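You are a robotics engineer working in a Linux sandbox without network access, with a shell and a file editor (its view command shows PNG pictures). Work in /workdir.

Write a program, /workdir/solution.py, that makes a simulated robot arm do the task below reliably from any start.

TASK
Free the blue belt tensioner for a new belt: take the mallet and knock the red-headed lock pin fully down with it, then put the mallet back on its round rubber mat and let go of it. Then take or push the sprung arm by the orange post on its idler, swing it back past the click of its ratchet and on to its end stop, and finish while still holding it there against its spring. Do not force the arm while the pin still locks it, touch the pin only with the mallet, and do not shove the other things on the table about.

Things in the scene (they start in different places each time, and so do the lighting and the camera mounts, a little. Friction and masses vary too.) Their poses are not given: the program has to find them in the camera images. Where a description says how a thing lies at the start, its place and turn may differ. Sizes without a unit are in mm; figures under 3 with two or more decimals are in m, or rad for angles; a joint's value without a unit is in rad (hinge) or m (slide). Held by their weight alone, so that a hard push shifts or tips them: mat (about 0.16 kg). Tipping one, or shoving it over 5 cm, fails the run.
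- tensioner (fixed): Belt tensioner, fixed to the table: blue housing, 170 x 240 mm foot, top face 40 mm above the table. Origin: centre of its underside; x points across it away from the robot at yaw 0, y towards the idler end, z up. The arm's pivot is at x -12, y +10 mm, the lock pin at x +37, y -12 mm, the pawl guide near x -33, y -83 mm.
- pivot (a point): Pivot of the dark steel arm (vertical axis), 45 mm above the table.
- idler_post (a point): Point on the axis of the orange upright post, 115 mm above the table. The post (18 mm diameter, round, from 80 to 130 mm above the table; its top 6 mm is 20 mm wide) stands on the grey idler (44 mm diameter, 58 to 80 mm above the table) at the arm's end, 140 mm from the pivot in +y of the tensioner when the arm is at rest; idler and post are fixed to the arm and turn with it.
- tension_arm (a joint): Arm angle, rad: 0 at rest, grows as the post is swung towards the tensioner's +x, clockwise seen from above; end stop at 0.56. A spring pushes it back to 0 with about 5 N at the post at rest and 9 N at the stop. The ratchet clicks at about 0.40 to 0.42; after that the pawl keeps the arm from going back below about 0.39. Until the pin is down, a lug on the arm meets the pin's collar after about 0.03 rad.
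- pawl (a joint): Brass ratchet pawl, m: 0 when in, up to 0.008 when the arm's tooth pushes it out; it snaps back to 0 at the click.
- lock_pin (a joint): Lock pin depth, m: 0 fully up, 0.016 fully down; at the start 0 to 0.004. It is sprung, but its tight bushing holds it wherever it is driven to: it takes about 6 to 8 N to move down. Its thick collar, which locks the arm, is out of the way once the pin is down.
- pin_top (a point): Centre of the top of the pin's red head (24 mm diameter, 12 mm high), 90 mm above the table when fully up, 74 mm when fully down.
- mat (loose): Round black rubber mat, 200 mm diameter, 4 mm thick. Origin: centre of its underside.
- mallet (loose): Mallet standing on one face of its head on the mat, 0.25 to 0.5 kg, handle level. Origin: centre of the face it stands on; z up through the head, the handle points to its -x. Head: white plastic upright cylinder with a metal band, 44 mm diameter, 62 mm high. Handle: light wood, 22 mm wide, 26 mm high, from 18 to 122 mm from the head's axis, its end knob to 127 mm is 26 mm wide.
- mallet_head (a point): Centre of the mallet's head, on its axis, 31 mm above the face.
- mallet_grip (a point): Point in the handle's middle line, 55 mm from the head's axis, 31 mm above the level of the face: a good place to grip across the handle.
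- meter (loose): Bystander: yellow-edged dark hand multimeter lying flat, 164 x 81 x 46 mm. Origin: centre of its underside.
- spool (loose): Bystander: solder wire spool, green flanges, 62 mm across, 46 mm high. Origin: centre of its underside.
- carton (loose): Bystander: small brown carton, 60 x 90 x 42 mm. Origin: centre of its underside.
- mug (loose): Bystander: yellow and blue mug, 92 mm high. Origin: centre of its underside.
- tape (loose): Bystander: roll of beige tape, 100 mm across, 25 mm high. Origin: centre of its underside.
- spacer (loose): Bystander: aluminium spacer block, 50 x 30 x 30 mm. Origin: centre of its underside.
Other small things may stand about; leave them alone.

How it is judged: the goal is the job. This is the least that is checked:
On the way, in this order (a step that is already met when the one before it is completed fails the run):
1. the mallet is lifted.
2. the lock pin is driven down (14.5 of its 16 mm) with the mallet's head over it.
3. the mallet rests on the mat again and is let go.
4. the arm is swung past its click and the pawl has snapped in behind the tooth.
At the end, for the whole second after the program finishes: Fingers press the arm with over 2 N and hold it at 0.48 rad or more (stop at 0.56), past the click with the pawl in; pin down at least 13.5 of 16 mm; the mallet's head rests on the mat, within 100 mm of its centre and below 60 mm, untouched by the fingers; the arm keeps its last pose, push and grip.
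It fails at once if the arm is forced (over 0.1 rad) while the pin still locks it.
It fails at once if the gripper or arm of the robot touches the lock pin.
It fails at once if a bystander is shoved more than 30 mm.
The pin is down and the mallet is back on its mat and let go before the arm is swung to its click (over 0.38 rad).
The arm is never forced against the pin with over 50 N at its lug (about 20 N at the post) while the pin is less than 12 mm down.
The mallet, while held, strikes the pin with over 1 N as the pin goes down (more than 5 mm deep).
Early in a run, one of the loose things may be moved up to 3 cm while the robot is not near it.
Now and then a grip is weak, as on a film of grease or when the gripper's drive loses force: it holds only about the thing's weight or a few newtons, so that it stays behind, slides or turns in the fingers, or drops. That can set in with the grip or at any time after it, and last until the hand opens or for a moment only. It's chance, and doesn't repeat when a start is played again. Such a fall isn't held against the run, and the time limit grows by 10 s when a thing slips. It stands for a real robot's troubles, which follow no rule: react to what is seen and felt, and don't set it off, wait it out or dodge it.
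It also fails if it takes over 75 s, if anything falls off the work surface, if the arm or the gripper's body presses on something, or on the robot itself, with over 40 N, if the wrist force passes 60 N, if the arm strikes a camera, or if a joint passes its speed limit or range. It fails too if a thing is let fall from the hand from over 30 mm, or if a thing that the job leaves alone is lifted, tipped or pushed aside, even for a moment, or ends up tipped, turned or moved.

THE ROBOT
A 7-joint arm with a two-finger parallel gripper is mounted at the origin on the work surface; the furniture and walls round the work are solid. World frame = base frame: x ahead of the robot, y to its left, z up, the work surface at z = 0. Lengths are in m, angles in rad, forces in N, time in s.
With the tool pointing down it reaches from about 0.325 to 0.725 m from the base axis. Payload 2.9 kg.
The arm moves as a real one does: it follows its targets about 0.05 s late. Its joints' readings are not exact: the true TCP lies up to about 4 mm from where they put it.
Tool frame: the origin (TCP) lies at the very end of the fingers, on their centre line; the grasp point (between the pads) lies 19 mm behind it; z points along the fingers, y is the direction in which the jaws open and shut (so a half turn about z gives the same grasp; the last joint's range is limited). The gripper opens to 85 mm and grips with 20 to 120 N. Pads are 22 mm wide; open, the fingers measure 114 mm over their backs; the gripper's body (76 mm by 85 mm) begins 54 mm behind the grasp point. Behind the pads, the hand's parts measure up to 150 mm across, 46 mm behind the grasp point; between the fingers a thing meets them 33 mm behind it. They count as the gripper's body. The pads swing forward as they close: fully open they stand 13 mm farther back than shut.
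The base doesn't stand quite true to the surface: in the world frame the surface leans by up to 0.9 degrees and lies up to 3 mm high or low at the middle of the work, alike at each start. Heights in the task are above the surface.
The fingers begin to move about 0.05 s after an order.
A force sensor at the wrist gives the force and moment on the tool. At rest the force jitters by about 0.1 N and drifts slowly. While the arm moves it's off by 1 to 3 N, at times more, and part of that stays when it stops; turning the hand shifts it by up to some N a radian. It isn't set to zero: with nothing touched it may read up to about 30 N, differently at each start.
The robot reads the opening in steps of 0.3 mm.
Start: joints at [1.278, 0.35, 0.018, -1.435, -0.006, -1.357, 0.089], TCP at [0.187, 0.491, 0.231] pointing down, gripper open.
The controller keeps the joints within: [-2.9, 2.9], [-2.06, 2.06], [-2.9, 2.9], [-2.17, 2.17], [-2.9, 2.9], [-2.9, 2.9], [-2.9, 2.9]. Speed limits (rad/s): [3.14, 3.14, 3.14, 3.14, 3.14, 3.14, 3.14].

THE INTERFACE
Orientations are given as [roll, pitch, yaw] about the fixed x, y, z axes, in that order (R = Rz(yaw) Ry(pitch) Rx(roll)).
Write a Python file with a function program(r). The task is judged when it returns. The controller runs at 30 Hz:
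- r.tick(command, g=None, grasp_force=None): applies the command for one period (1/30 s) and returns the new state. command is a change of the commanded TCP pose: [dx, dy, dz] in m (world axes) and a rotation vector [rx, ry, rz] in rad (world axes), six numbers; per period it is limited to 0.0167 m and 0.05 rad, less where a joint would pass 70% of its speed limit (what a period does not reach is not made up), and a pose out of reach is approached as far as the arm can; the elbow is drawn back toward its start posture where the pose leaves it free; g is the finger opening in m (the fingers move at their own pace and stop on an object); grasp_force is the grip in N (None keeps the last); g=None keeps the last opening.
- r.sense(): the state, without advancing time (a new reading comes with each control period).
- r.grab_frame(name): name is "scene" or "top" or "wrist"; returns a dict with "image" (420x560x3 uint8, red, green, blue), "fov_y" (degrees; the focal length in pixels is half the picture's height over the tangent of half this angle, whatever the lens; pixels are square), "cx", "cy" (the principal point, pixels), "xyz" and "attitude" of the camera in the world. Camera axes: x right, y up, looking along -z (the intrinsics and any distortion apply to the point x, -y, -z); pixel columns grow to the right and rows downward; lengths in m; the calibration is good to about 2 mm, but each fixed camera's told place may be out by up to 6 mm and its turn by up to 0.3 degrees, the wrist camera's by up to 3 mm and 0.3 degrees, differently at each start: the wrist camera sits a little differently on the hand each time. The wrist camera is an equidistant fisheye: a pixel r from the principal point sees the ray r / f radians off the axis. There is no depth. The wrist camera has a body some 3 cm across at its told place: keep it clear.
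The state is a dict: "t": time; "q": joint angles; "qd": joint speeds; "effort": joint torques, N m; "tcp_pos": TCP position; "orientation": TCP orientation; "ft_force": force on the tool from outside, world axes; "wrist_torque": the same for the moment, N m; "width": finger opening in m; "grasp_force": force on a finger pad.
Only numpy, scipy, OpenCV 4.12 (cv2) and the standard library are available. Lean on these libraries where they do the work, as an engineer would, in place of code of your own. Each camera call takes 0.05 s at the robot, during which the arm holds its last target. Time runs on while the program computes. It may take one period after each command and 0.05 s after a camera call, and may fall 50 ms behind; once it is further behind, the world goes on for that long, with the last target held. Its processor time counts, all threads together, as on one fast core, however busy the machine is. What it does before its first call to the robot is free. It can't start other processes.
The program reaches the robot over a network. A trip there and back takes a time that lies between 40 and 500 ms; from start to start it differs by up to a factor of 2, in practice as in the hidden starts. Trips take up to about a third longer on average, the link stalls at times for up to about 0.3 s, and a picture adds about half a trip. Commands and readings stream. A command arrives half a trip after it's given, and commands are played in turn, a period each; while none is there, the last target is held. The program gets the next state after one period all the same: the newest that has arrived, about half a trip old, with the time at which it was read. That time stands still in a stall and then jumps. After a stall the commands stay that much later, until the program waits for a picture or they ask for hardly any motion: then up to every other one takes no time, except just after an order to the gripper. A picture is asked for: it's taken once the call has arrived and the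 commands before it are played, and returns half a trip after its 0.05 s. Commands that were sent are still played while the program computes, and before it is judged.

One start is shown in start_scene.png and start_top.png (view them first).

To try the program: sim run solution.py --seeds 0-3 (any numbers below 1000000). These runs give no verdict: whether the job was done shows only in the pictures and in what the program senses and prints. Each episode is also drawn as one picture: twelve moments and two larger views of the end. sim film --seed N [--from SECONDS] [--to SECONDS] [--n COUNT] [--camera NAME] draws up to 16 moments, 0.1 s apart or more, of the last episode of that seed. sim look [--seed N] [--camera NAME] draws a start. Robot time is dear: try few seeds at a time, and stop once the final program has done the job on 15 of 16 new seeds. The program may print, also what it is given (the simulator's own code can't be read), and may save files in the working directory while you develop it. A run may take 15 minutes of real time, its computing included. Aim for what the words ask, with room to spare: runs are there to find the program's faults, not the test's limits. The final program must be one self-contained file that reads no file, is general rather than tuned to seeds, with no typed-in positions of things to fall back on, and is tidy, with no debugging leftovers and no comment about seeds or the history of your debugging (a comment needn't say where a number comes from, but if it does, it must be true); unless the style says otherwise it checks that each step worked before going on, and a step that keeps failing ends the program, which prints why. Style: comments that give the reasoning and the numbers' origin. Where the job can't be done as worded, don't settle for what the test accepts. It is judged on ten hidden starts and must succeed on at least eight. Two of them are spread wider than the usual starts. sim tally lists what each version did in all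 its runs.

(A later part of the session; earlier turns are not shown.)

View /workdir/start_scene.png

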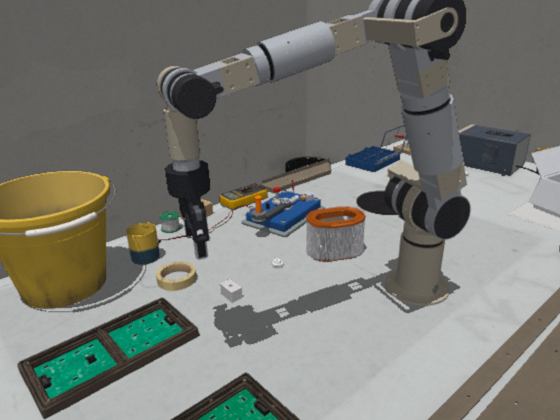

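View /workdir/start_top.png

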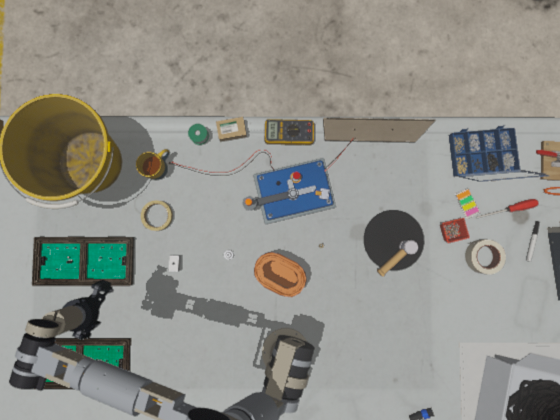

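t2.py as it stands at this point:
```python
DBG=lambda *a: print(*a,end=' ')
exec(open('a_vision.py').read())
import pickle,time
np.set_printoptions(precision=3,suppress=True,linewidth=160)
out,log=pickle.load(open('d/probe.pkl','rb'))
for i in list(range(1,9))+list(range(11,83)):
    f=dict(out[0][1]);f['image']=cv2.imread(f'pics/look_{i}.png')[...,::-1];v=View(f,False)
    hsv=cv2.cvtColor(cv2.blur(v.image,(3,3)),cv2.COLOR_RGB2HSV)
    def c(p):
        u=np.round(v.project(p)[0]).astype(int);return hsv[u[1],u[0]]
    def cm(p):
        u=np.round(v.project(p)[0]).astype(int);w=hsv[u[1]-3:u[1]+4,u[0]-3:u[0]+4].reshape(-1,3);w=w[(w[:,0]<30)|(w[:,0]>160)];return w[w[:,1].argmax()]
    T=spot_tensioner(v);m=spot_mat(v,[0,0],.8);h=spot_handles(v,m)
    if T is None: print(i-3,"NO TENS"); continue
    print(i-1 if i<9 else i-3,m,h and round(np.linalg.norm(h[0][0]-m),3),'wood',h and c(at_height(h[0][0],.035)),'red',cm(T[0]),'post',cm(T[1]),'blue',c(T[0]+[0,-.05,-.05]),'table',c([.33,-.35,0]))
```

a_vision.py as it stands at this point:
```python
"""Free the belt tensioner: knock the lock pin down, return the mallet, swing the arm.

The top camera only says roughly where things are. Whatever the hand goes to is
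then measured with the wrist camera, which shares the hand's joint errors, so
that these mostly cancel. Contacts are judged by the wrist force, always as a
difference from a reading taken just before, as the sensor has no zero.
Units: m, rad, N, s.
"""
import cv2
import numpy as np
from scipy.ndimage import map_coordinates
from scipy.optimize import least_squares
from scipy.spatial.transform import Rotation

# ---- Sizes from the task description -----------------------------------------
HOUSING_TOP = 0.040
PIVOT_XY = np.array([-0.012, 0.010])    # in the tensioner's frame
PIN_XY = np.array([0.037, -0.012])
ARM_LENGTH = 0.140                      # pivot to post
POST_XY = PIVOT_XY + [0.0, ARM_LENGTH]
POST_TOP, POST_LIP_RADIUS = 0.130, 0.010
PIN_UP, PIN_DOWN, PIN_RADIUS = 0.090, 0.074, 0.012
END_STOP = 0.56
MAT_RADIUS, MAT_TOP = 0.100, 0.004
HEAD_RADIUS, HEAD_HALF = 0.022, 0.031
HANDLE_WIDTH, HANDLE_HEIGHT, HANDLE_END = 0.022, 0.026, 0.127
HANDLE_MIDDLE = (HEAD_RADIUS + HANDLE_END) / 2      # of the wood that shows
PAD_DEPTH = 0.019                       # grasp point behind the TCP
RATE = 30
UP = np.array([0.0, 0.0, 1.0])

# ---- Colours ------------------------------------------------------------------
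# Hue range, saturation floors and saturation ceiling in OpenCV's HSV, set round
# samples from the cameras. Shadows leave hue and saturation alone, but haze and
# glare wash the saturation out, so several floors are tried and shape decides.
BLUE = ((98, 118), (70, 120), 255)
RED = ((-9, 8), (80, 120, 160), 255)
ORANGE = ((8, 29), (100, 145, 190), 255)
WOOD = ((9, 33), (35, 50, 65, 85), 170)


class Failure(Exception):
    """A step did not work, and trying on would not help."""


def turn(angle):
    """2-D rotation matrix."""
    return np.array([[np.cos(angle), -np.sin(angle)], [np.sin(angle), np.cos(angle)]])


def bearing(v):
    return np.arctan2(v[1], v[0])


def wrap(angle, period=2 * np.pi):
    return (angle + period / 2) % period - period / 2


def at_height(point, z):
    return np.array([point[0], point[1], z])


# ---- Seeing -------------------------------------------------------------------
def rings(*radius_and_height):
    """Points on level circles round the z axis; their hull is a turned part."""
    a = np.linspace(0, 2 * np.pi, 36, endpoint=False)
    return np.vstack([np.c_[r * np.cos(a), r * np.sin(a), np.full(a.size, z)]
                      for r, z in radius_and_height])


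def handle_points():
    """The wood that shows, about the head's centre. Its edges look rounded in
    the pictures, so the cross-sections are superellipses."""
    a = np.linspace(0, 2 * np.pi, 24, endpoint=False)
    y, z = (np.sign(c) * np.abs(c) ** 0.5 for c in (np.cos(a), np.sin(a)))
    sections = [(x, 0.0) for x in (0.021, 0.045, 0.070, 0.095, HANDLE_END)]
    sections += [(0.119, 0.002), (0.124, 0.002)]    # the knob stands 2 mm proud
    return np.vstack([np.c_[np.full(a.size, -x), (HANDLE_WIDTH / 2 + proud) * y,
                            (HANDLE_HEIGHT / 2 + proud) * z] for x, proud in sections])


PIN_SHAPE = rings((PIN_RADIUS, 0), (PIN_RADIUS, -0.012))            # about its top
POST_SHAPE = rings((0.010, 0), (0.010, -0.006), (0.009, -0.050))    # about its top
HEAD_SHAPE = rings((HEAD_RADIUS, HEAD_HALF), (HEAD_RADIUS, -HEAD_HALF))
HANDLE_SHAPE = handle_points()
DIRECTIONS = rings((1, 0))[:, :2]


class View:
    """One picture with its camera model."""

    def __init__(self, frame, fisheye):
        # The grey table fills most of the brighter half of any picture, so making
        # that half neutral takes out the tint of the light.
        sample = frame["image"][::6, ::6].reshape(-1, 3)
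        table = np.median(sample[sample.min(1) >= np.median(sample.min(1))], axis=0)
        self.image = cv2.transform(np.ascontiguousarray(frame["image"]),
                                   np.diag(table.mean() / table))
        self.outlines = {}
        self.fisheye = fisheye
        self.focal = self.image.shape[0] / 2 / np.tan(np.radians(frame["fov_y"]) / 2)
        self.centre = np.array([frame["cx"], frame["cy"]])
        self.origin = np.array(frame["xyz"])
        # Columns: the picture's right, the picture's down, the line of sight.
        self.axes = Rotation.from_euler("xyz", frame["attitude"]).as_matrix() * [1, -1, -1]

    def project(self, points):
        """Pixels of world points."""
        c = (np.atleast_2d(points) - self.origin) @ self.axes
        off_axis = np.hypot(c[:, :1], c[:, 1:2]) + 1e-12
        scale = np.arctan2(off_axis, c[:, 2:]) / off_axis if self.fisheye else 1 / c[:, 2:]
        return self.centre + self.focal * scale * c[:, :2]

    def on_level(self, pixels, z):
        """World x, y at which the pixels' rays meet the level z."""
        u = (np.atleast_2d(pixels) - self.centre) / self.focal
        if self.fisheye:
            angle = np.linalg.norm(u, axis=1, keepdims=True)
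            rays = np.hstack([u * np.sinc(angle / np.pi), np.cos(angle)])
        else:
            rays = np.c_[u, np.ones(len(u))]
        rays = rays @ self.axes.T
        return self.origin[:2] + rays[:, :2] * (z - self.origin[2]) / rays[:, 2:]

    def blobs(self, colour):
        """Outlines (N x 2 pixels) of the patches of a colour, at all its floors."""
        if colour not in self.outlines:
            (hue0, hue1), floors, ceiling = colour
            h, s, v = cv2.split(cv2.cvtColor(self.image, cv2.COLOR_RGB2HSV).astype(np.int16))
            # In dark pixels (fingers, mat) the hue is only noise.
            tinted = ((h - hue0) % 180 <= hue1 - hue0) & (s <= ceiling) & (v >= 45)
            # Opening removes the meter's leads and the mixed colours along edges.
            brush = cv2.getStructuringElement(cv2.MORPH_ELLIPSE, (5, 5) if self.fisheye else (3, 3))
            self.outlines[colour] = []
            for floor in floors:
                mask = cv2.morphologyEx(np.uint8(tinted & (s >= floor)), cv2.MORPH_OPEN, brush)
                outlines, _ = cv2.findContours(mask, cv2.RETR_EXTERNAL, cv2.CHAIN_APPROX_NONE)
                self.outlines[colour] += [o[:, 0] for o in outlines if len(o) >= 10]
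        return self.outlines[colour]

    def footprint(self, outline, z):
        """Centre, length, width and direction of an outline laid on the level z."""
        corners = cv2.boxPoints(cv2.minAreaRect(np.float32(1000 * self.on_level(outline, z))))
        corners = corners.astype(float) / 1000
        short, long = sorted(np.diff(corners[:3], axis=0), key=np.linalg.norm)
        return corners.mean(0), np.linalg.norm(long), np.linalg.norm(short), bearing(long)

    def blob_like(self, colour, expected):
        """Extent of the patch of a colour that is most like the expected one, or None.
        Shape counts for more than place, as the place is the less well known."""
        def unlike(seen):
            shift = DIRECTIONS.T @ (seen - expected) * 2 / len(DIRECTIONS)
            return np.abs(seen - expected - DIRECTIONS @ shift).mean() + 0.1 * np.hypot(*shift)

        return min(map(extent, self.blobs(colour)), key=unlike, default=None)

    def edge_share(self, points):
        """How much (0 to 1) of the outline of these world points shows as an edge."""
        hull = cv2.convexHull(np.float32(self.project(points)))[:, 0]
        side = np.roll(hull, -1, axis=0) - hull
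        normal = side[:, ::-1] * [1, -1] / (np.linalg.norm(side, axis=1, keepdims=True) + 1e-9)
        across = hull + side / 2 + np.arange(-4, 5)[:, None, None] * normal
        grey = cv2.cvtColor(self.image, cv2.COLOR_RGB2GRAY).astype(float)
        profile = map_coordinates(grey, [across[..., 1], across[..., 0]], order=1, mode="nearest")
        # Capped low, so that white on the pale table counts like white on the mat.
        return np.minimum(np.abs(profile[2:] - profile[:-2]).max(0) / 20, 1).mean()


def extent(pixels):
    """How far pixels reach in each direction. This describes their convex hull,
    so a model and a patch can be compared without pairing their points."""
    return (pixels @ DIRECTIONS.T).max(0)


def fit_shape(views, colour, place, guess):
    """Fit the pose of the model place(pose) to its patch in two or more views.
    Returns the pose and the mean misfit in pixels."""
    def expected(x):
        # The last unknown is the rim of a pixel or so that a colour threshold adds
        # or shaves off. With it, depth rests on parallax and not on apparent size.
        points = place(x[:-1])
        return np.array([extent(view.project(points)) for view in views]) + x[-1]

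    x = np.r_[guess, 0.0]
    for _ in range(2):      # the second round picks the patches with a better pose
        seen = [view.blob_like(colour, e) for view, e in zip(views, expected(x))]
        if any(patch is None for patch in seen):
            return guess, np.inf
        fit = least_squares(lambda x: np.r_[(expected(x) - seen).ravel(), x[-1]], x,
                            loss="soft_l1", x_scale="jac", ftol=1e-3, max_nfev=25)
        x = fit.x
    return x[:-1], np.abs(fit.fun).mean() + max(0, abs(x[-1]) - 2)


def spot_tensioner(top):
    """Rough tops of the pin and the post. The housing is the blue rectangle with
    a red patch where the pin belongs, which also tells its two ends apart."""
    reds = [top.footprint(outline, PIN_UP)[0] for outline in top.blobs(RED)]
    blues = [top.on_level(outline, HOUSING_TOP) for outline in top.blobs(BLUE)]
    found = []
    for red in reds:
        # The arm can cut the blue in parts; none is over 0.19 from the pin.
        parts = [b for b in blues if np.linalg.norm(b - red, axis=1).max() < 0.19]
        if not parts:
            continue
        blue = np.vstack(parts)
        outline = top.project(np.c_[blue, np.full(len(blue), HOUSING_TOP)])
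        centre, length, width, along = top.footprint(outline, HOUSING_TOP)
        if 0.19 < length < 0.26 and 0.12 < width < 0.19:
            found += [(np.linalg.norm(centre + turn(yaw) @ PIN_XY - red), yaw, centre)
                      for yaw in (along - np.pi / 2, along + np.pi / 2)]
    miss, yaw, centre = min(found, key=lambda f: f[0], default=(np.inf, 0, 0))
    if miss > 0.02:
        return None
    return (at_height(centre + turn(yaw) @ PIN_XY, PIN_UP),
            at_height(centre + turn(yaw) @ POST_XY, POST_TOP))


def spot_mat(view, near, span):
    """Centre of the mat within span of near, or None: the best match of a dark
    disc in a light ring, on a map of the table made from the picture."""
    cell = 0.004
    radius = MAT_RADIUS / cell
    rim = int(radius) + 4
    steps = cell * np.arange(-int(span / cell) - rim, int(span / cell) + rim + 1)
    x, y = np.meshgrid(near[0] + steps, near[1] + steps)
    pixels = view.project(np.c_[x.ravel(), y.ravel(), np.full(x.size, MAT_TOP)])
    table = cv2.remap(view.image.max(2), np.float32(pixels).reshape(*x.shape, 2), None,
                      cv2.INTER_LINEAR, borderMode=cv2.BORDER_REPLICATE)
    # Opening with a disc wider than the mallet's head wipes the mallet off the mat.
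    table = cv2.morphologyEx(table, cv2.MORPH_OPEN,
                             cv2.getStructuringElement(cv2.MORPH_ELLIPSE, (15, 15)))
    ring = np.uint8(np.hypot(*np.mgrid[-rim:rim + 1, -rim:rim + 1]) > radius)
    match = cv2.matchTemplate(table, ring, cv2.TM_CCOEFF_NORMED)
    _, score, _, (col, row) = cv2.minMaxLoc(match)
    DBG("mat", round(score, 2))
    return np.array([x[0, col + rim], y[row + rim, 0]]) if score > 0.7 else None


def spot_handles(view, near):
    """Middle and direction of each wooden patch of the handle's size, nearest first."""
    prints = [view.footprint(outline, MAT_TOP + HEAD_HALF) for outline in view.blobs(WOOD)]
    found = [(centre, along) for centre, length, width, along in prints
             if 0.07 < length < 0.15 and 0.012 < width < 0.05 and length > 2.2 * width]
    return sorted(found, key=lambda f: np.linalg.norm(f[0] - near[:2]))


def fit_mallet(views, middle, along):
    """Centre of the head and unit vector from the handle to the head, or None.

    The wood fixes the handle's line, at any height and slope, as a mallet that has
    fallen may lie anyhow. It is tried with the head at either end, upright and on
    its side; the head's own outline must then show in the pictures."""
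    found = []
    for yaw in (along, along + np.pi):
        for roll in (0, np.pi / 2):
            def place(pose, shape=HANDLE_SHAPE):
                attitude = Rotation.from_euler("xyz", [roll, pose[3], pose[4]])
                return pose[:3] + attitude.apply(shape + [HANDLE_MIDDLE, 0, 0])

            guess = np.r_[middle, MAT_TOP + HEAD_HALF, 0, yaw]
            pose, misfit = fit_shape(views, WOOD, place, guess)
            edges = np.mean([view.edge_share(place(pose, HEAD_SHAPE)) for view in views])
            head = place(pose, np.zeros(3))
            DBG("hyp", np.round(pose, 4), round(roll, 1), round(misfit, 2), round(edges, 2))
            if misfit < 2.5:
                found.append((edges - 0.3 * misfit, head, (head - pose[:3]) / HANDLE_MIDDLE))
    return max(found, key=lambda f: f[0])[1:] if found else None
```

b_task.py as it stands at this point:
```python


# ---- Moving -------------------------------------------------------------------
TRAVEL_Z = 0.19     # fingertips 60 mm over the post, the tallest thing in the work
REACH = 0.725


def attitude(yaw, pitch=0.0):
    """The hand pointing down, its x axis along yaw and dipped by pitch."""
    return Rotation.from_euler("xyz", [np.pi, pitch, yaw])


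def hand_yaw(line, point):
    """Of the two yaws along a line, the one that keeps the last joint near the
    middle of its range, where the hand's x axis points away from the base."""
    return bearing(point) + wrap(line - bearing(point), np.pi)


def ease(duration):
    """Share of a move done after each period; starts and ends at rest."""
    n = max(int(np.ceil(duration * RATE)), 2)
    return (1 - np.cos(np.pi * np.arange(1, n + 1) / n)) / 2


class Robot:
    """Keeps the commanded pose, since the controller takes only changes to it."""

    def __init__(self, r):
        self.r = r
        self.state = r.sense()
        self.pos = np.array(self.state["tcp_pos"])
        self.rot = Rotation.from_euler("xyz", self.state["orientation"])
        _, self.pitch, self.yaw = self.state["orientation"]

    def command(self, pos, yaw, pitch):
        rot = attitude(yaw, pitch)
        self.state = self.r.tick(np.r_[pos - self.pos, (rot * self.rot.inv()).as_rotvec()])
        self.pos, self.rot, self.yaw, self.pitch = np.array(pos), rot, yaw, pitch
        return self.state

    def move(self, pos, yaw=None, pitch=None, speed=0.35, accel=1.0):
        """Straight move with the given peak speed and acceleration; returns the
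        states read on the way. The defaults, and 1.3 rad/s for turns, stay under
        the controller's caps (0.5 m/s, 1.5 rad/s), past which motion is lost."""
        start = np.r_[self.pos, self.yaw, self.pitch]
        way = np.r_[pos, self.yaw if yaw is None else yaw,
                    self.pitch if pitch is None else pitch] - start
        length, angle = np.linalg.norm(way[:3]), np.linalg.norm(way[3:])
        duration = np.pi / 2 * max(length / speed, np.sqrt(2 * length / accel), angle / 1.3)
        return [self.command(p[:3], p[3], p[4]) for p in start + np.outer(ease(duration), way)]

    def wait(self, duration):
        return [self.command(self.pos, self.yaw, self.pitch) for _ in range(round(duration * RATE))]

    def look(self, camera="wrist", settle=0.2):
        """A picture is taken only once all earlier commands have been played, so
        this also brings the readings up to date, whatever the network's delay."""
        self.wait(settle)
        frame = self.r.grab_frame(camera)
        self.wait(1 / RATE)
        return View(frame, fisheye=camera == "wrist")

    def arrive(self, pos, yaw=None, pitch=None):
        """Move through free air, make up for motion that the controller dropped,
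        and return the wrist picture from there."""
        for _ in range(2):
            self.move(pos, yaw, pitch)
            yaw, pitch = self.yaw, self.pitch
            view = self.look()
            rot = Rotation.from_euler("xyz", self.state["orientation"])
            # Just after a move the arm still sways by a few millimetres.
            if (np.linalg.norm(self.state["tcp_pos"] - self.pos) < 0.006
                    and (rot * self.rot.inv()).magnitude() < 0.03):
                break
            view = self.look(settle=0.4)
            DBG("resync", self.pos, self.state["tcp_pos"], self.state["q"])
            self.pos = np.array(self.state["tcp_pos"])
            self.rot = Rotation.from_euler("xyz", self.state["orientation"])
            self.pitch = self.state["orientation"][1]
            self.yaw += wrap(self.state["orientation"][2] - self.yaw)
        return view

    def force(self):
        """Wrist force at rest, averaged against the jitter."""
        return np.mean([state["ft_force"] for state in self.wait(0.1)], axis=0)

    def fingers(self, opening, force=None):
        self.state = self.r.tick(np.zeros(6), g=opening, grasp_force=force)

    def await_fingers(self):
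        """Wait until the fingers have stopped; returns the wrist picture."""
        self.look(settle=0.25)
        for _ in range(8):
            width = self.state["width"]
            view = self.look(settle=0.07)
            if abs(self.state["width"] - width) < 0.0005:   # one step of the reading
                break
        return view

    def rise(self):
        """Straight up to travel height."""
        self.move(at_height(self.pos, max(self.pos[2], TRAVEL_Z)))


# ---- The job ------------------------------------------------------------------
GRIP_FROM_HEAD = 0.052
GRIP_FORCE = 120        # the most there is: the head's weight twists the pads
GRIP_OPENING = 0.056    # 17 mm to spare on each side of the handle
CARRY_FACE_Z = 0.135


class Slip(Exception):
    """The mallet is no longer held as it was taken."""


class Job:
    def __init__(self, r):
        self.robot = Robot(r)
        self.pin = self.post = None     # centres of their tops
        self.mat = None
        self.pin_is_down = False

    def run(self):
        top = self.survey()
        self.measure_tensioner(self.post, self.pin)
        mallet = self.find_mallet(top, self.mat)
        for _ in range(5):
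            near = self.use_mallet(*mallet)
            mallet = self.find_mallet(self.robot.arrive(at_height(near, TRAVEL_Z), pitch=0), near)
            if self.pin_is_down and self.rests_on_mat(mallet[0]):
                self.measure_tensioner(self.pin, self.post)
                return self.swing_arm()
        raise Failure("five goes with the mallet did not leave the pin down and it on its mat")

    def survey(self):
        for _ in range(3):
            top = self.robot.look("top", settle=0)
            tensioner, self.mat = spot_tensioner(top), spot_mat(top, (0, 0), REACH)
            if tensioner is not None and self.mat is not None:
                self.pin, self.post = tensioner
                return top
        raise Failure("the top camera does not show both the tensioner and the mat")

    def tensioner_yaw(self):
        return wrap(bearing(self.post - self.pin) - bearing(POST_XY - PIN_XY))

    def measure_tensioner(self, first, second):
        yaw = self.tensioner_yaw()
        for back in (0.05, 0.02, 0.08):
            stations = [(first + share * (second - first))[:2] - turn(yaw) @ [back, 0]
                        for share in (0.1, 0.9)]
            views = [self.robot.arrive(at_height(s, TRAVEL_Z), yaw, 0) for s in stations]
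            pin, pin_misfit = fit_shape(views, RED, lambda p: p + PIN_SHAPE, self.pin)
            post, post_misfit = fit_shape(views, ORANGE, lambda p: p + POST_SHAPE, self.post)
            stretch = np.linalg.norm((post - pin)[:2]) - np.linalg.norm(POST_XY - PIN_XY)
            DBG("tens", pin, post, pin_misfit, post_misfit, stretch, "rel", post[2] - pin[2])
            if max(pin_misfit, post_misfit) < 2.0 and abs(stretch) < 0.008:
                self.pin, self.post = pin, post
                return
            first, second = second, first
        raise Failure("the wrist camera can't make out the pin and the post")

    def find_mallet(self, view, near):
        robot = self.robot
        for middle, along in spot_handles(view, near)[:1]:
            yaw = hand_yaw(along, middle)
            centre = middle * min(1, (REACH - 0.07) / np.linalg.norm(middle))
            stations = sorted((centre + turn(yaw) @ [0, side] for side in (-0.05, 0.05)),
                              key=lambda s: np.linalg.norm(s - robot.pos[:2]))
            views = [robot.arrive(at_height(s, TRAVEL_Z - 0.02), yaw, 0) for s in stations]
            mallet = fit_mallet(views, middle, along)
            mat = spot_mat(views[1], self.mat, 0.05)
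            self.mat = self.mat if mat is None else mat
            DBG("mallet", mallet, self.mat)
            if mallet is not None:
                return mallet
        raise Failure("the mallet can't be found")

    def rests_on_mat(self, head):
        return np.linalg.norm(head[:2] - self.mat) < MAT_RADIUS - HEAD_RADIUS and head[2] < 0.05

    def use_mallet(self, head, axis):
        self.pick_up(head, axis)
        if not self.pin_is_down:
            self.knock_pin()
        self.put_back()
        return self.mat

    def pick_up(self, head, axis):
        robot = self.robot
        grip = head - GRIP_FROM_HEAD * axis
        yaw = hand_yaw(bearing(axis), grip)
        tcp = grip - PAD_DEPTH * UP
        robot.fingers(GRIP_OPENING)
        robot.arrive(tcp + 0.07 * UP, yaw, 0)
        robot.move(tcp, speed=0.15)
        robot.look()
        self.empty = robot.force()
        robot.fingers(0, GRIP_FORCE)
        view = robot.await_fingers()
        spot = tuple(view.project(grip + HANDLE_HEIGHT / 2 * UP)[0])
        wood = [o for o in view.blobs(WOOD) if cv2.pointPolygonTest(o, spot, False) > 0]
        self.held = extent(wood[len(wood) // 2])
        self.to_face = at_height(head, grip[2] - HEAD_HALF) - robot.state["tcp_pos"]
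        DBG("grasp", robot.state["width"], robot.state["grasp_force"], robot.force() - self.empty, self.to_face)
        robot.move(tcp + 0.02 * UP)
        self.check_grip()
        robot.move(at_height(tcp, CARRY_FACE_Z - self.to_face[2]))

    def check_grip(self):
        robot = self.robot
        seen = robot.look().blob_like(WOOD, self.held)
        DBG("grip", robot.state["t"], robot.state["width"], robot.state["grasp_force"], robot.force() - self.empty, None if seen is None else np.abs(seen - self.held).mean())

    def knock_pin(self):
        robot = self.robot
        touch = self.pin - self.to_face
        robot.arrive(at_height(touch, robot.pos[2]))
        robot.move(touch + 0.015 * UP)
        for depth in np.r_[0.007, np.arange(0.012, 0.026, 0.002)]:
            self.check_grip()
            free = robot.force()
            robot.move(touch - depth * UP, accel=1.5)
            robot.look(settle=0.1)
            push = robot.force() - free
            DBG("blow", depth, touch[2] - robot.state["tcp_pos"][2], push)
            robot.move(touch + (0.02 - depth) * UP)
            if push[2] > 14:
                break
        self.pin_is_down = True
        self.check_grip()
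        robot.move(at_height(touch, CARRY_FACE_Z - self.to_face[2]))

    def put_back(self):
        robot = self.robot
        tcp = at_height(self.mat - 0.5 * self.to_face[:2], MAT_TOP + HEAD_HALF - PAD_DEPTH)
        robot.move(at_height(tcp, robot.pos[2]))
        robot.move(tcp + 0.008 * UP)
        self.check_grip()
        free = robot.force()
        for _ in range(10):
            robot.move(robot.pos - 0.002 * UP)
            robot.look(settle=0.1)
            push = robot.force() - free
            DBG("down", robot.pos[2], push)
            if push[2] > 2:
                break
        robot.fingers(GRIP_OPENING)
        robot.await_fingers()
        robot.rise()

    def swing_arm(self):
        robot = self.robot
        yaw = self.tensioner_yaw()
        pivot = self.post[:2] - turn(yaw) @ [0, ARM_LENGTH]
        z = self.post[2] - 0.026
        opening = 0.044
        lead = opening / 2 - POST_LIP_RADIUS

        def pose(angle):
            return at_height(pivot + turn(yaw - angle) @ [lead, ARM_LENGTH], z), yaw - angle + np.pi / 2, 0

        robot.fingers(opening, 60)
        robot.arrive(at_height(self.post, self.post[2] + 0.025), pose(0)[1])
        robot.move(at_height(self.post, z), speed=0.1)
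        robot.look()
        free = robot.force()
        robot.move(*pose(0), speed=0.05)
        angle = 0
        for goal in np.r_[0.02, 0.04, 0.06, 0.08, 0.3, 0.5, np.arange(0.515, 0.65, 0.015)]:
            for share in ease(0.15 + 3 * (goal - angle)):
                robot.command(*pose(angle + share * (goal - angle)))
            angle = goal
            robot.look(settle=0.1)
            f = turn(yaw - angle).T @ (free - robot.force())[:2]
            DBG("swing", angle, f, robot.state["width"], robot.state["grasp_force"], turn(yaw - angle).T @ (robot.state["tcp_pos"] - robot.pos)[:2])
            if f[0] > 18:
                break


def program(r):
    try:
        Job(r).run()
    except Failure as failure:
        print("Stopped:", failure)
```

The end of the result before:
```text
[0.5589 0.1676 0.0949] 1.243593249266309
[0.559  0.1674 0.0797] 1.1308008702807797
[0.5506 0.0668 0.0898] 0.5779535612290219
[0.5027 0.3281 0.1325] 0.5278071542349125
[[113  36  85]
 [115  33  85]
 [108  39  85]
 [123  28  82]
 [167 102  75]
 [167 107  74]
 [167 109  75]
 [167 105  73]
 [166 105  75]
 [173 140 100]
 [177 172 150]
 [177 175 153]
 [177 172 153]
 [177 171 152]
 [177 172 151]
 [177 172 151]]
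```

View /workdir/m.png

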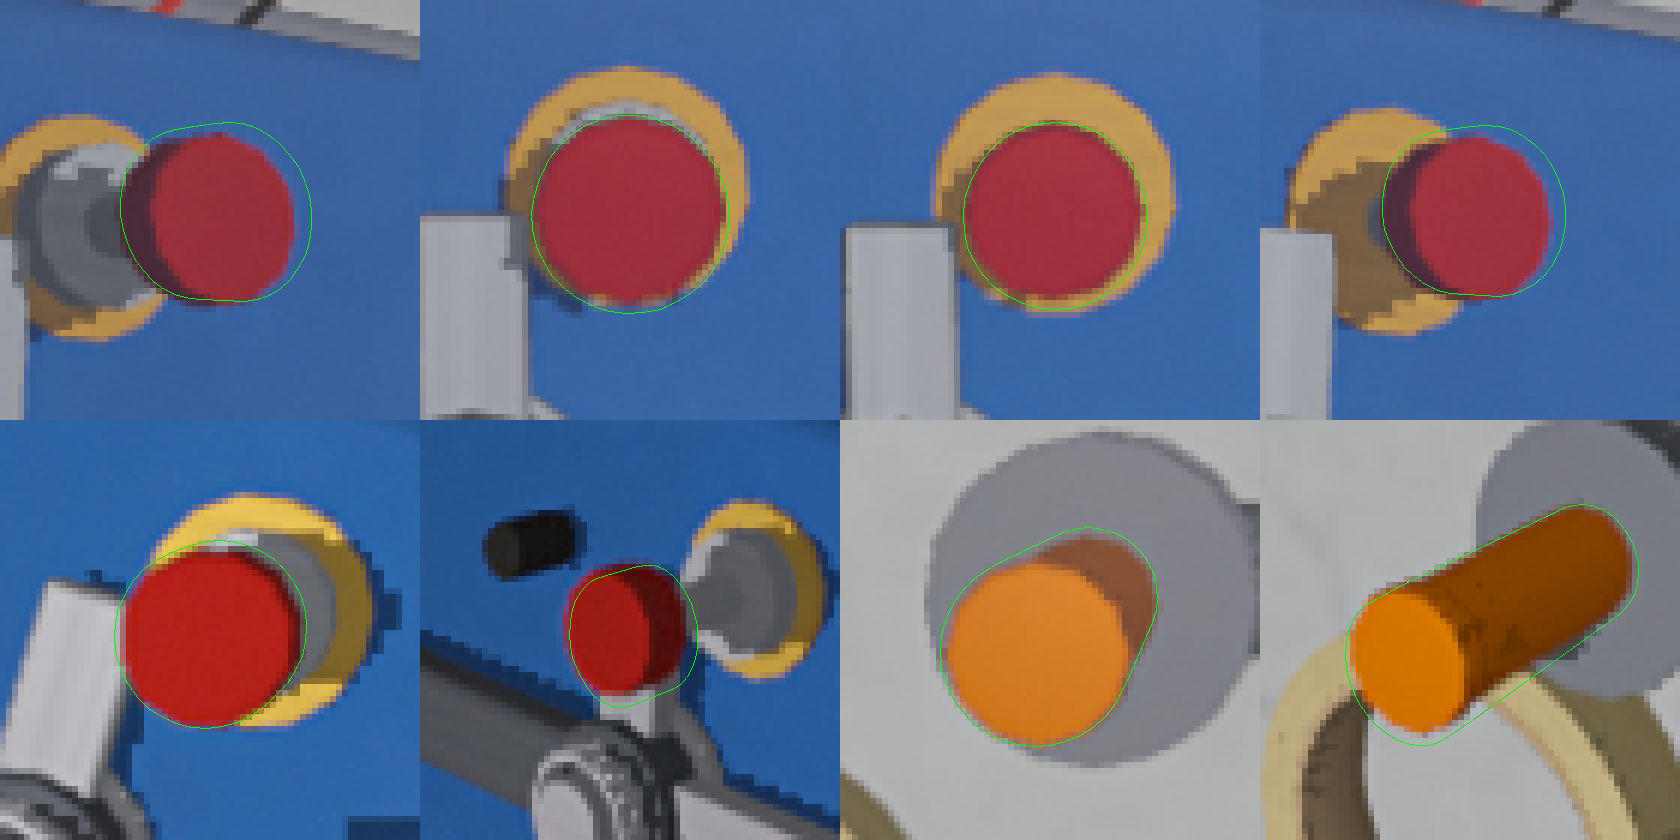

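```bash
cd /workdir; python3 - <<'E'
s=open('a_vision.py').read()
s=s.replace("RED = ((-9, 8), (80, 120, 160), 255)","RED = ((-25, 8), (70, 110, 160), 255)       # the pin's shaded side can look purple")
s=s.replace("ORANGE = ((8, 29), (100, 145, 190), 255)","ORANGE = ((2, 29), (90, 140, 190), 255)")
s=s.replace("rings((0.010, 0), (0.010, -0.006), (0.009, -0.050))    # about its top","rings((0.009, 0), (0.009, -0.050))         # likewise; the lip doesn't show")
s=s.replace("(PIN_RADIUS, -0.012))            # about","(PIN_RADIUS, -0.012))    # about")
open('a_vision.py','w').write(s)
s=open('b_task.py').read()
s=s[:s.index('    def force(self)')]
s=s.replace('''def ease(''','''def within_reach(point):
    """Drawn in towards the base if need be: high up, the arm reaches less far."""
    return point[:2] * min(1, (REACH - 0.05) / np.linalg.norm(point[:2]))


def ease(''')
s=s.replace("< 0.006\n","< 0.007\n")
s+='''    def force(self):
        """Wrist force at rest, averaged against the jitter."""
        return np.mean([state["ft_force"] for state in self.wait(0.1)], axis=0)

    def creep(self, poses, stop):
        """Command one pose a period until stop(state) holds; says whether it did.
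        While the link stalls nothing is felt, so the hand does not go on either."""
        stale = 0
        for pose in poses:
            while True:
                before = self.state["t"]
                self.command(*pose)
                stale = stale + 1 if self.state["t"] == before else 0
                if stale < 2:
                    break
            if stop(self.state):
                return True
        return False

    def feel_to(self, pos, speed, limit):
        """Go down to pos unless something pushes up with limit N first; says whether
        it did. News of a touch comes some 0.3 s late and the arm is about 4 N/mm
        stiff, so each 10 mm/s adds about 12 N; that overrun is then taken back."""
        free = self.force()
        periods = max(int(np.linalg.norm(pos - self.pos) / speed * RATE), 2)
        path = [(p, self.yaw, self.pitch) for p in np.linspace(self.pos, pos, periods)]
        touched = self.creep(path, lambda state: state["ft_force"][2] - free[2] > limit)
        if touched:
            self.move(at_height(self.pos, self.state["tcp_pos"][2] - 0.001), accel=2.0)
        return touched

    def fingers(self, opening, force=None):
        self.state = self.r.tick(np.zeros(6), g=opening, grasp_force=force)

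    def rise(self, z=TRAVEL_Z):
        self.move(at_height(within_reach(self.pos), max(self.pos[2], z)))


# ---- The job ------------------------------------------------------------------
FULLY_OPEN = 0.085
GRIP_OPENING = 0.052    # 15 mm to spare on each side of the handle
EMPTY_WIDTH = 0.015     # fingers closer than this can't have the handle between them
GRIP_FROM_HEAD = 0.052  # about the place the task suggests
LIGHT_GRIP = 20         # the least the gripper does
FIRM_GRIP = 90          # a 20 N blow twists the handle in the pads with 1 N m
# A head that droops in the fingers hangs up to about 42 mm lower before the
# handle meets the palm; carried at this height it still clears the pin.
CARRY_FACE_Z = PIN_UP + 0.045
PIN_HOME_FORCE = 12.5   # the pin moves at 6 to 8 N, so this much means it can't
CAGE_OPENING = 0.042    # 11 mm to spare on each side of the post


class Slip(Exception):
    """The mallet is no longer held as it was taken."""


class Job:
    def __init__(self, r):
        self.robot = Robot(r)
        self.parking = self.robot.pos, self.robot.yaw   # out of the top camera's way
        self.pin = self.post = None     # centres of their tops
        self.mat = None                 # its centre
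        self.mat_z = None               # its top, as the wrist camera measures heights
        self.pin_is_down = False
        self.to_face = None             # from the TCP to the underside of the held head
        self.held_wood = None           # the held handle's extent in the wrist picture

    def run(self):
        top = self.survey()
        self.measure_tensioner()
        head, axis = self.find_mallet(self.mat, spot_handles(top, self.mat))
        self.mat_z = head[2] - HEAD_HALF
        # Each round ends with a look at what it achieved; the next does what is left.
        for _ in range(4):
            head, axis = self.find_mallet(*self.use_mallet(head, axis))
            if self.pin_is_down and self.rests_on_mat(head):
                if self.pin_looks_down() and self.swing_arm():
                    return
                print("The pin still stands in the way.")
                self.pin_is_down = False
        raise Failure("the mallet would not go back on its mat" if self.pin_is_down
                      else "the pin is not down after four goes with the mallet")

    # -- Finding things --

    def survey(self):
        """Rough places of tensioner and mat; returns the top picture."""
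        for _ in range(3):
            top = self.robot.look("top", settle=0)
            tensioner, self.mat = spot_tensioner(top), spot_mat(top, (0, 0), REACH)
            if tensioner is not None and self.mat is not None:
                self.pin, self.post = tensioner
                return top
        raise Failure("the top camera does not show both the tensioner and the mat")

    def tensioner_yaw(self):
        return wrap(bearing(self.post - self.pin) - bearing(POST_XY - PIN_XY))

    def stereo(self, stations, yaw):
        """Wrist pictures from travel height over each station, the nearer first."""
        robot = self.robot
        robot.fingers(FULLY_OPEN)       # they hide less that way
        stations = sorted(map(within_reach, stations),
                          key=lambda s: np.linalg.norm(s - robot.pos[:2]))
        return [robot.arrive(at_height(s, TRAVEL_Z), yaw, 0) for s in stations]

    def measure_tensioner(self):
        """Triangulate pin and post from a picture over each."""
        yaw = self.tensioner_yaw()
        # The camera sits 77 mm ahead of the fingers. Other offsets move the glare.
        for back in (0.05, 0.01, 0.09):
            views = self.stereo([(self.pin + share * (self.post - self.pin))[:2]
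                                 - turn(yaw) @ [back, 0] for share in (0.1, 0.9)], yaw)
            pin, pin_misfit = fit_shape(views, RED, lambda p: p + PIN_SHAPE, self.pin)
            post, post_misfit = fit_shape(views, ORANGE, lambda p: p + POST_SHAPE, self.post)
            # Their known distance shows whether the right patches were picked.
            stretch = np.linalg.norm((post - pin)[:2]) - np.linalg.norm(POST_XY - PIN_XY)
            DBG("tens", self.robot.state["t"], pin, post, pin_misfit, post_misfit, stretch, "rel", post[2] - pin[2])
            if max(pin_misfit, post_misfit) < 2.5 and abs(stretch) < 0.008:
                self.pin, self.post = pin, post
                return
        raise Failure("the wrist camera can't make out the pin and the post")

    def pin_looks_down(self):
        """A second opinion on what the blows felt. The post's top is the yardstick,
        which cancels the camera's own error; 5 mm allows for the triangulation."""
        self.measure_tensioner()
        return self.post[2] - self.pin[2] > POST_TOP - PIN_DOWN - 0.005

    def handle_candidates(self, near, expected):
        """Ever wider search: where it is expected, a high wrist view, the top view."""
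        robot = self.robot
        yield from expected[:1]
        for height in (0.25, 0.32):
            view = robot.arrive(at_height(0.9 * within_reach(near), height), pitch=0)
            yield from spot_handles(view, near)[:2]
        robot.move(*self.parking)
        yield from spot_handles(robot.look("top"), near)[:2]

    def find_mallet(self, near, expected):
        """Centre of the head and direction from handle to head. Also measures the
        mat afresh, as either may have been moved since the last look."""
        for middle, along in self.handle_candidates(near, expected):
            if np.linalg.norm(middle - near[:2]) > 0.3:     # farther than it can tumble
                continue
            yaw = hand_yaw(along, middle)
            # A baseline across the handle gives the height of each of its ends.
            views = self.stereo([middle + turn(yaw) @ [-0.025, side] for side in (-0.05, 0.05)], yaw)
            mallet = fit_mallet(views, middle, along)
            DBG("mallet", self.robot.state["t"], mallet)
            if mallet is not None:
                if np.linalg.norm(mallet[0][:2] - self.mat) < MAT_RADIUS + 0.03:   # mat in view
                    mat = spot_mat(views[1], self.mat, 0.05)
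                    self.mat = self.mat if mat is None else mat
                return mallet
        raise Failure("the mallet can't be found")

    def rests_on_mat(self, head):
        return (np.linalg.norm(head[:2] - self.mat) < MAT_RADIUS - HEAD_RADIUS
                and head[2] < self.mat_z + HEAD_HALF + 0.012)

    # -- The mallet --

    def use_mallet(self, head, axis):
        """Take it, knock the pin down if that is still to do, and put it on the mat.
        Returns where to look for it afterwards, as find_mallet takes it."""
        robot = self.robot
        lever = self.clear_grip(head, axis)
        if not self.pick_up(head, axis, lever):
            return head, [((head - HANDLE_MIDDLE * axis)[:2], bearing(axis))]
        try:
            # Held far out it would twist under a blow: it goes by way of the mat.
            if not self.pin_is_down and lever == GRIP_FROM_HEAD:
                self.knock_pin()
            self.carry_over(self.mat + self.to_face[:2] / 2)
            self.set_down()
        except Slip as slip:
            print(f"The mallet {slip} at {robot.state['t']:.1f} s.")
            if not self.rescue():
                robot.rise()
                return robot.pos, []
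        middle = robot.pos[:2] + self.to_face[:2] * (1 - HANDLE_MIDDLE / lever)
        self.let_go()
        return middle, [(middle, bearing(axis))]

    def clear_grip(self, head, axis):
        """How far from the head to grip, so that the fingers keep 10 mm from pin and
        post. Anything but the first choice is for a mallet that fell beside them."""
        fingers = np.array([0.016, GRIP_OPENING / 2 + 0.015])   # half sizes from above
        for lever in (GRIP_FROM_HEAD, 0.070, 0.085, 0.100):
            offsets = [turn(-bearing(axis)) @ (top - head + lever * axis)[:2]
                       for top in (self.pin, self.post)]
            gaps = np.linalg.norm(np.maximum(np.abs(offsets) - fingers, 0), axis=1)
            if gaps.min() > PIN_RADIUS + 0.010:
                return lever
        raise Failure("the mallet lies too close to the pin to be taken without touching it")

    def pick_up(self, head, axis, lever):
        """Grip the handle and lift; if the grip doesn't hold, let go and return False."""
        robot = self.robot
        grip = head - lever * axis
        yaw = hand_yaw(bearing(axis), grip)
        standing = self.rests_on_mat(head) and grip[2] > self.mat_z + HEAD_HALF - 0.006
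        # A fallen mallet may slope, and rest on something right under its handle:
        # the hand leans with it and reaches no lower than the handle does.
        slope = -np.arcsin(axis[2]) * np.cos(yaw - bearing(axis))
        pitch = 0.0 if standing else np.clip(slope, -0.6, 0.6)
        forward = attitude(yaw, pitch).apply(UP)
        tcp = grip + (PAD_DEPTH if standing else HANDLE_WIDTH / 2) * forward

        robot.fingers(GRIP_OPENING, LIGHT_GRIP)
        if not standing or np.linalg.norm((tcp - robot.pos)[:2]) > 0.12:
            robot.move(at_height(within_reach(tcp), robot.pos[2]), yaw, pitch)
        robot.arrive(tcp - 0.06 * forward, yaw, pitch)      # tips just over the head's top
        if standing:
            robot.move(tcp, speed=0.15)
        else:
            robot.feel_to(tcp, speed=0.02, limit=6)
        self.close_on_handle()

        view = robot.look()
        # The width tells whether the head is held upright or on its side.
        on_side = robot.state["width"] > (HANDLE_WIDTH + HANDLE_HEIGHT) / 2 - 0.001
        to_head = (attitude(yaw) * robot.rot.inv()).apply(head - robot.state["tcp_pos"])
        self.to_face = to_head - (HEAD_RADIUS if on_side else HEAD_HALF) * UP
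        between_pads = tuple(view.project(grip - HANDLE_HEIGHT / 2 * forward)[0])
        wood = [o for o in view.blobs(WOOD) if cv2.pointPolygonTest(o, between_pads, False) > 0]
        # Of the saturation floors a middle one is least upset by a change of light.
        self.held_wood = extent(wood[len(wood) // 2]) if wood else None
        DBG("grasp", standing, pitch, lever, robot.state["width"], self.to_face, len(wood))

        # A short lift first: if the mallet stays behind, it hasn't far to fall.
        taken_at = robot.pos
        robot.move(taken_at + 0.015 * UP)
        try:
            self.check_grip(robot.look())
        except Slip as slip:
            print(f"The mallet {slip} as it was lifted, at {robot.state['t']:.1f} s.")
            if robot.state["width"] > EMPTY_WIDTH:
                robot.fingers(0, LIGHT_GRIP)
                robot.feel_to(taken_at, speed=0.02, limit=8)
            self.let_go()
            return False
        return True

    def close_on_handle(self):
        """Pads that slam shut on the handle jerk the light last joint past its speed
        limit, so they meet it slowly and softly, and only then squeeze."""
        robot = self.robot
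        for opening in np.r_[np.linspace(GRIP_OPENING, 0.034, 8), np.linspace(0.033, 0.015, 16)]:
            robot.fingers(opening, LIGHT_GRIP)
        for opening in np.linspace(0.015, 0, 5):
            robot.fingers(opening, LIGHT_GRIP)
        for force in np.linspace(LIGHT_GRIP, FIRM_GRIP, 9):
            robot.fingers(0, force)

    def check_grip(self, view):
        """Hand and camera move as one, so a well held handle stands still in the
        picture. A mean shift of 4 pixels is a turn of roughly 5 to 10 degrees."""
        state = self.robot.state
        if state["width"] < EMPTY_WIDTH:
            raise Slip("left the fingers")
        if state["grasp_force"] < FIRM_GRIP / 3:
            raise Slip("came loose")
        seen = None if self.held_wood is None else view.blob_like(WOOD, self.held_wood)
        DBG("grip", state["t"], state["width"], state["grasp_force"], None if seen is None else np.abs(seen - self.held_wood).mean())
        if seen is None or np.abs(seen - self.held_wood).mean() > 4:
            raise Slip("shifted in the fingers")

    def carry_over(self, point, check=True):
        """Bring the mallet's head over a point, at carrying height. The hand keeps
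        its yaw, and so the force sensor keeps its offset."""
        robot = self.robot
        robot.rise(CARRY_FACE_Z - self.to_face[2])
        view = robot.arrive(at_height(point[:2] - self.to_face[:2], robot.pos[2]), pitch=0)
        if check:
            self.check_grip(view)

    def knock_pin(self):
        """Strike until the pin is home. Over the network no blow can be stopped by
        feel, so each has a set depth and the force at its end is read: the first goes
        half way, the second the pin's whole travel, then 3 mm more each time, which
        the give of the arm turns into some 10 N once the pin has bottomed."""
        robot = self.robot
        self.carry_over(self.pin)
        touch = self.pin - self.to_face
        travel = np.clip(self.pin[2] - (self.post[2] - POST_TOP + PIN_DOWN), 0, PIN_UP - PIN_DOWN)
        robot.move(touch + 0.018 * UP)
        self.check_grip(robot.look())
        free = robot.force()
        for depth in np.r_[travel / 2, travel + np.arange(0.003, 0.016, 0.003)]:
            robot.move(touch - depth * UP, accel=1.5)
            view = robot.look(settle=0.15)
            push = robot.force()[2] - free[2]
            DBG("blow", depth, touch[2] - robot.state["tcp_pos"][2], push)
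            self.pin_is_down = push > PIN_HOME_FORCE and depth > travel
            self.check_grip(view)
            if self.pin_is_down:
                return
            robot.move(touch + (0.024 - depth) * UP, accel=1.5)
        raise Failure("the mallet went well past the pin's travel and met no stop")

    def set_down(self):
        """Lower the well held mallet until the mat takes its weight."""
        robot = self.robot
        resting = at_height(robot.pos, self.mat_z - self.to_face[2])
        robot.move(resting + 0.005 * UP, speed=0.25)
        self.check_grip(robot.look())
        if not robot.feel_to(resting - 0.012 * UP, speed=0.008, limit=2.5):
            raise Slip("did not meet the mat")
        DBG("down", robot.pos[2] - resting[2])

    def rescue(self):
        """Lay a mallet that hangs askew on the mat; False if it has fallen out."""
        robot = self.robot
        target = self.mat + self.to_face[:2] / 2
        far = np.linalg.norm((robot.pos + self.to_face)[:2] - target) > 0.02
        if far and robot.state["width"] > EMPTY_WIDTH:
            self.carry_over(target, check=False)
        if robot.state["width"] < EMPTY_WIDTH:
            return False
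        # How low it hangs is not known. Once it touches, a light grip lets it
        # pivot back level as the hand goes on down.
        resting = at_height(robot.pos, self.mat_z - self.to_face[2])
        if robot.feel_to(resting, speed=0.035, limit=3):
            robot.fingers(0, LIGHT_GRIP)
            robot.look()
            robot.feel_to(resting, speed=0.025, limit=15)
        return True

    def let_go(self):
        """Open the fingers, see that they did, and go up clear of the mallet."""
        robot = self.robot
        for force in np.linspace(max(robot.state["grasp_force"], LIGHT_GRIP), LIGHT_GRIP, 5):
            robot.fingers(0, force)
        for _ in range(4):
            robot.fingers(GRIP_OPENING)
            robot.look(settle=0.35)
            if robot.state["width"] > GRIP_OPENING - 0.005:
                return robot.rise(TRAVEL_Z - 0.04)
        raise Failure("the fingers do not open")

    # -- The tensioner's arm --

    def swing_arm(self):
        """Push the arm to its end stop and stay there; False if it is still locked.

        The fingers stand on either side of the post, the rear pad pushes, and the
        hand turns with the arm. As the post can slide along the pad, an error in the
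        pivot's place builds up no more force than friction does."""
        robot = self.robot
        yaw = self.tensioner_yaw()
        pivot = self.post[:2] - turn(yaw) @ [0, ARM_LENGTH]
        z = self.post[2] - 0.025        # the post's lip at mid pad, tips 25 mm over the idler
        lead = CAGE_OPENING / 2 - POST_LIP_RADIUS
        hand = hand_yaw(yaw + np.pi / 2 - END_STOP / 2, self.post) + END_STOP / 2

        def pose(angle):
            return at_height(pivot + turn(yaw - angle) @ [lead, ARM_LENGTH], z), hand - angle, 0

        def push(force):
            """The part of the force that turns the arm."""
            return (free - force)[:2] @ turn(yaw + robot.yaw - hand)[:, 0]

        def swing(goal, speed, limit):
            angles = np.r_[np.arange(hand - robot.yaw, goal, speed / RATE), goal]
            return robot.creep(map(pose, angles), lambda state: push(state["ft_force"]) > limit)

        robot.fingers(CAGE_OPENING, FIRM_GRIP)
        robot.arrive(self.post + 0.025 * UP, hand, 0)
        robot.move(at_height(self.post, z), speed=0.1)
        robot.look()
        free = robot.force()

        # Slowly past the place where the lug would meet the pin (0.03 rad). The
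        # spring alone gives under 6 N here, and 20 N would be forcing it.
        robot.move(*pose(0), speed=0.04)
        if swing(0.10, speed=0.05, limit=10):
            robot.move(at_height(self.post, z), hand, accel=2.0)
            robot.rise()
            return False
        if swing(END_STOP - 0.06, speed=0.25, limit=25):
            raise Failure("the tensioner's arm jams before its end stop")
        robot.look()
        spring = push(robot.force())
        DBG("spring", robot.state["t"], spring)
        if spring < 4:
            raise Failure("the finger has lost the post")

        # The stop is found by feel, since the robot gives a few millimetres under the
        # spring. The sensor errs in motion, so only a reading at rest counts.
        for extra in (3, 4, 5):
            swing(END_STOP + 0.15, speed=0.05, limit=spring + extra)
            robot.look(settle=0.3)
            force = push(robot.force())
            angle = wrap(yaw + bearing([lead, ARM_LENGTH]) - bearing(robot.state["tcp_pos"][:2] - pivot))
            DBG("stop", hand - robot.yaw, angle, force, free - robot.force())
            if force > spring + 2.5 and angle > END_STOP - 0.05:
                print(f"Done: holding the arm on its stop, at {angle:.2f} rad with {force:.0f} N.")
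                return True
        raise Failure("the end stop of the tensioner's arm can't be felt")


def program(r):
    try:
        Job(r).run()
    except Failure as failure:
        print(f"Stopped: {failure}.")
'''
open('b_task.py','w').write(s)
s=open('a_vision.py').read()
s=s.replace('''    found = [(centre, along) for centre, length, width, along in prints
             if 0.07 < length < 0.15 and 0.012 < width < 0.05 and length > 2.2 * width]
''','''    found = []
    for centre, length, width, along in prints:
        # 105 x 26 mm show from straight above; slope and height change that a lot.
        if (0.07 < length < 0.15 and 0.015 < width < 0.055 and length > 2.2 * width
                and all(np.linalg.norm(centre - other) > 0.02 for other, _ in found)):
            found.append((centre, along))
''')
s=s.replace('''    DBG("mat", round(score, 2))\n''','')
open('a_vision.py','w').write(s)
E
cat a_vision.py b_task.py harness.py > dev.py; sim run dev.py --seeds 0,2,30
```

```text
seed 0: ran (43.98 s)
  peaks (forces smoothed over 0.04 s; joint_speed as a share of its limit): {'wrist_N': 14.64, 'joint_speed': 0.41}
  printed:
    tens 3.825 [0.5492 0.0677 0.09  ] [0.5549 0.2377 0.1336] 0.561 0.6943 0.0009 rel 0.0436
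    hyp [ 0.5237 -0.1479  0.0396 -0.0225 -1.5939] 0 0.56 0.99
    hyp [ 0.5235 -0.1479  0.0414  0.0448 -1.5932] 1.6 0.64 0.2
    hyp [ 0.5237 -0.1488  0.0373 -0.0946  1.546 ] 0 0.81 0.65
    hyp [ 0.5236 -0.149   0.0396 -0.1384  1.5476] 1.6 0.8 0.43
    mallet 6.975 (array([ 0.522 , -0.2223,  0.0413]), array([-0.0231, -0.9995,  0.0225]))
    grasp True 0.0 0.052 0.0209 [-0.0051 -0.0501 -0.0111] 4
    grip 11.3 0.0209 88.1564 0.1448
    grip 13.8333 0.0209 88.1621 0.2861
    grip 14.625 0.0209 88.1972 0.285
    blow 0.0062 0.0053 5.1427
    grip 15.5083 0.0209 88.8399 0.2581
    blow 0.0154 0.0133 10.1977
    grip 16.65 0.0209 89.5509 0.3503
    blow 0.0184 0.0134 13.5491
    grip 17.7083 0.0209 90.2852 0.6367
    grip 20.0417 0.0209 88.2447 0.3175
    grip 21.275 0.0209 88.3358 0.1448
    down -0.0025
    hyp [ 0.5167 -0.133   0.0416 -0.0397 -1.6217] 0 0.53 0.99
    hyp [ 0.5167 -0.1333  0.0435  0.0298 -1.6183] 1.6 0.61 0.19
    hyp [ 0.5168 -0.1341  0.0402 -0.0661  1.5205] 0 0.72 0.6
    hyp [ 0.5167 -0.1342  0.0417 -0.1098  1.5272] 1.6 0.69 0.42
    mallet 26.8917 (array([ 0.5129, -0.2073,  0.0446]), array([-0.0508, -0.9979,  0.0397]))
    tens 30.525 [0.5493 0.0674 0.077 ] [0.5551 0.2378 0.1334] 0.6303 0.7691 0.0013 rel 0.0564
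    spring 39.1167 5.842
    stop 0.635 0.5754 9.5896 [ 8.0564 -6.2186 -4.3089]
    Done: holding the arm on its stop, at 0.58 rad with 10 N.
    d/run_7738.pkl
seed 2: ran (44.93 s)
  peaks (forces smoothed over 0.04 s; joint_speed as a share of its limit): {'wrist_N': 18.97, 'joint_speed': 0.41}
  printed:
    tens 3.9083 [0.534  0.0345 0.0921] [0.5097 0.2034 0.1313] 0.7138 0.8292 0.0014 rel 0.0392
    hyp [ 0.5878 -0.3261  0.0413 -0.0664 -0.6542] 0 0.84 0.36
    hyp [ 0.5879 -0.3263  0.0425 -0.0299 -0.6563] 1.6 1.07 0.32
    hyp [ 0.5885 -0.3267  0.0401  0.025   2.4865] 0 0.49 0.87
    hyp [ 0.5887 -0.327   0.0418 -0.0133  2.4856] 1.6 0.78 0.27
    mallet 7.2667 (array([ 0.5294, -0.2814,  0.0383]), array([-0.7927,  0.6091, -0.025 ]))
    grasp True 0.0 0.052 0.0209 [-0.0454  0.0336 -0.0135] 4
    grip 11.7417 0.0209 87.8848 0.0666
    grip 14.3917 0.0209 88.2014 0.3656
    grip 15.2167 0.0209 88.1965 0.3419
    blow 0.008 0.0073 5.8359
    grip 16.0833 0.0209 88.9054 0.3601
    blow 0.019 0.0181 7.0781
    grip 17.3583 0.0209 89.016 0.4143
    blow 0.022 0.0186 12.1618
    grip 18.425 0.0209 89.5954 0.4315
    blow 0.025 0.019 21.033
    grip 19.6083 0.0209 91.3457 0.4992
    grip 21.7667 0.0209 88.21 0.2695
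    grip 23.0167 0.0209 88.2175 0.2926
    down -0.0029
    hyp [ 0.5776 -0.2544  0.0403  0.0362  2.4835] 0 0.58 0.86
    hyp [ 0.5778 -0.2545  0.0419 -0.0006  2.4821] 1.6 0.87 0.13
    hyp [ 0.5769 -0.2538  0.0415 -0.0855  5.6245] 0 0.87 0.25
    hyp [ 0.577  -0.2538  0.0422 -0.0439  5.6222] 1.6 1.15 0.34
    mallet 28.5167 (array([ 0.5187, -0.2088,  0.0376]), array([-0.7906,  0.6112, -0.0362]))
    tens 31.7667 [0.534  0.034  0.0778] [0.5099 0.2033 0.1311] 0.7328 0.7823 0.0018 rel 0.0533
    spring 40.625 8.1635
    stop 0.605 0.5784 13.448 [17.2262 -1.6183 -7.409 ]
    Done: holding the arm on its stop, at 0.58 rad with 13 N.
    d/run_71038.pkl
seed 30: ran (47.23 s)
  peaks (forces smoothed over 0.04 s; joint_speed as a share of its limit): {'wrist_N': 20.4, 'joint_speed': 1.07}
  printed:
    tens 3.3333 [0.4917 0.1578 0.0884] [0.3674 0.2752 0.1315] 0.5128 0.6498 0.0017 rel 0.0431
    hyp [ 0.5811 -0.4194  0.0423 -0.0917 -0.6695] 0 0.75 0.18
    hyp [ 0.5813 -0.4196  0.0438 -0.0267 -0.6681] 1.6 1.05 0.16
    hyp [ 0.5819 -0.42    0.0407  0.0154  2.4742] 0 0.46 0.87
    hyp [ 0.582  -0.4203  0.0431 -0.0208  2.475 ] 1.6 0.87 0.13
    mallet 7.4417 (array([ 0.5234, -0.3739,  0.0395]), array([-0.7854,  0.6188, -0.0154]))
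    grasp True 0.0 0.052 0.0209 [-0.0451  0.0343 -0.013 ] 4
    grip 11.775 0.0209 87.898 0.0104
    grip 15.3417 0.0209 88.1137 0.0756
    grip 16.1917 0.0209 88.2093 0.1344
    blow 0.0065 0.0059 5.0089
    grip 17.05 0.0209 88.8917 0.1391
    blow 0.0159 0.014 6.5334
    grip 18.1167 0.0209 100.3499 1.3195
    blow 0.0189 0.0165 10.0296
    grip 19.325 0.0209 101.0083 1.4216
    blow 0.0219 0.0169 15.8444
    grip 20.4167 0.0209 101.7427 1.4352
    grip 23.675 0.0209 99.53 1.0415
    grip 24.9 0.0209 99.5297 1.2316
    down -0.0041
    hyp [ 0.5248 -0.3857  0.0414  0.028   2.4687] 0 0.57 0.86
    hyp [ 0.5247 -0.3856  0.043   0.0272  2.4684] 1.6 0.72 0.21
    hyp [ 0.5241 -0.3851  0.0436 -0.0883  5.6082] 0 0.87 0.22
    hyp [ 0.5238 -0.3849  0.0435 -0.0699  5.6066] 1.6 1.1 0.1
    mallet 30.125 (array([ 0.4666, -0.3392,  0.0393]), array([-0.7817,  0.623 , -0.028 ]))
    tens 34.0417 [0.4919 0.1574 0.0764] [0.3678 0.2748 0.1315] 0.553 0.7095 0.0016 rel 0.0552
    spring 42.95 8.4645
    stop 0.6 0.581 15.7505 [16.5529  5.7804 -8.5053]
    Done: holding the arm on its stop, at 0.58 rad with 16 N.
    d/run_73116.pkl
seed 0 drawn, picture: /workdir/pics/film_6_0.png
seed 2 drawn, picture: /workdir/pics/film_6_2.png
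seed 30 drawn, picture: /workdir/pics/film_6_30.png
3 run
```

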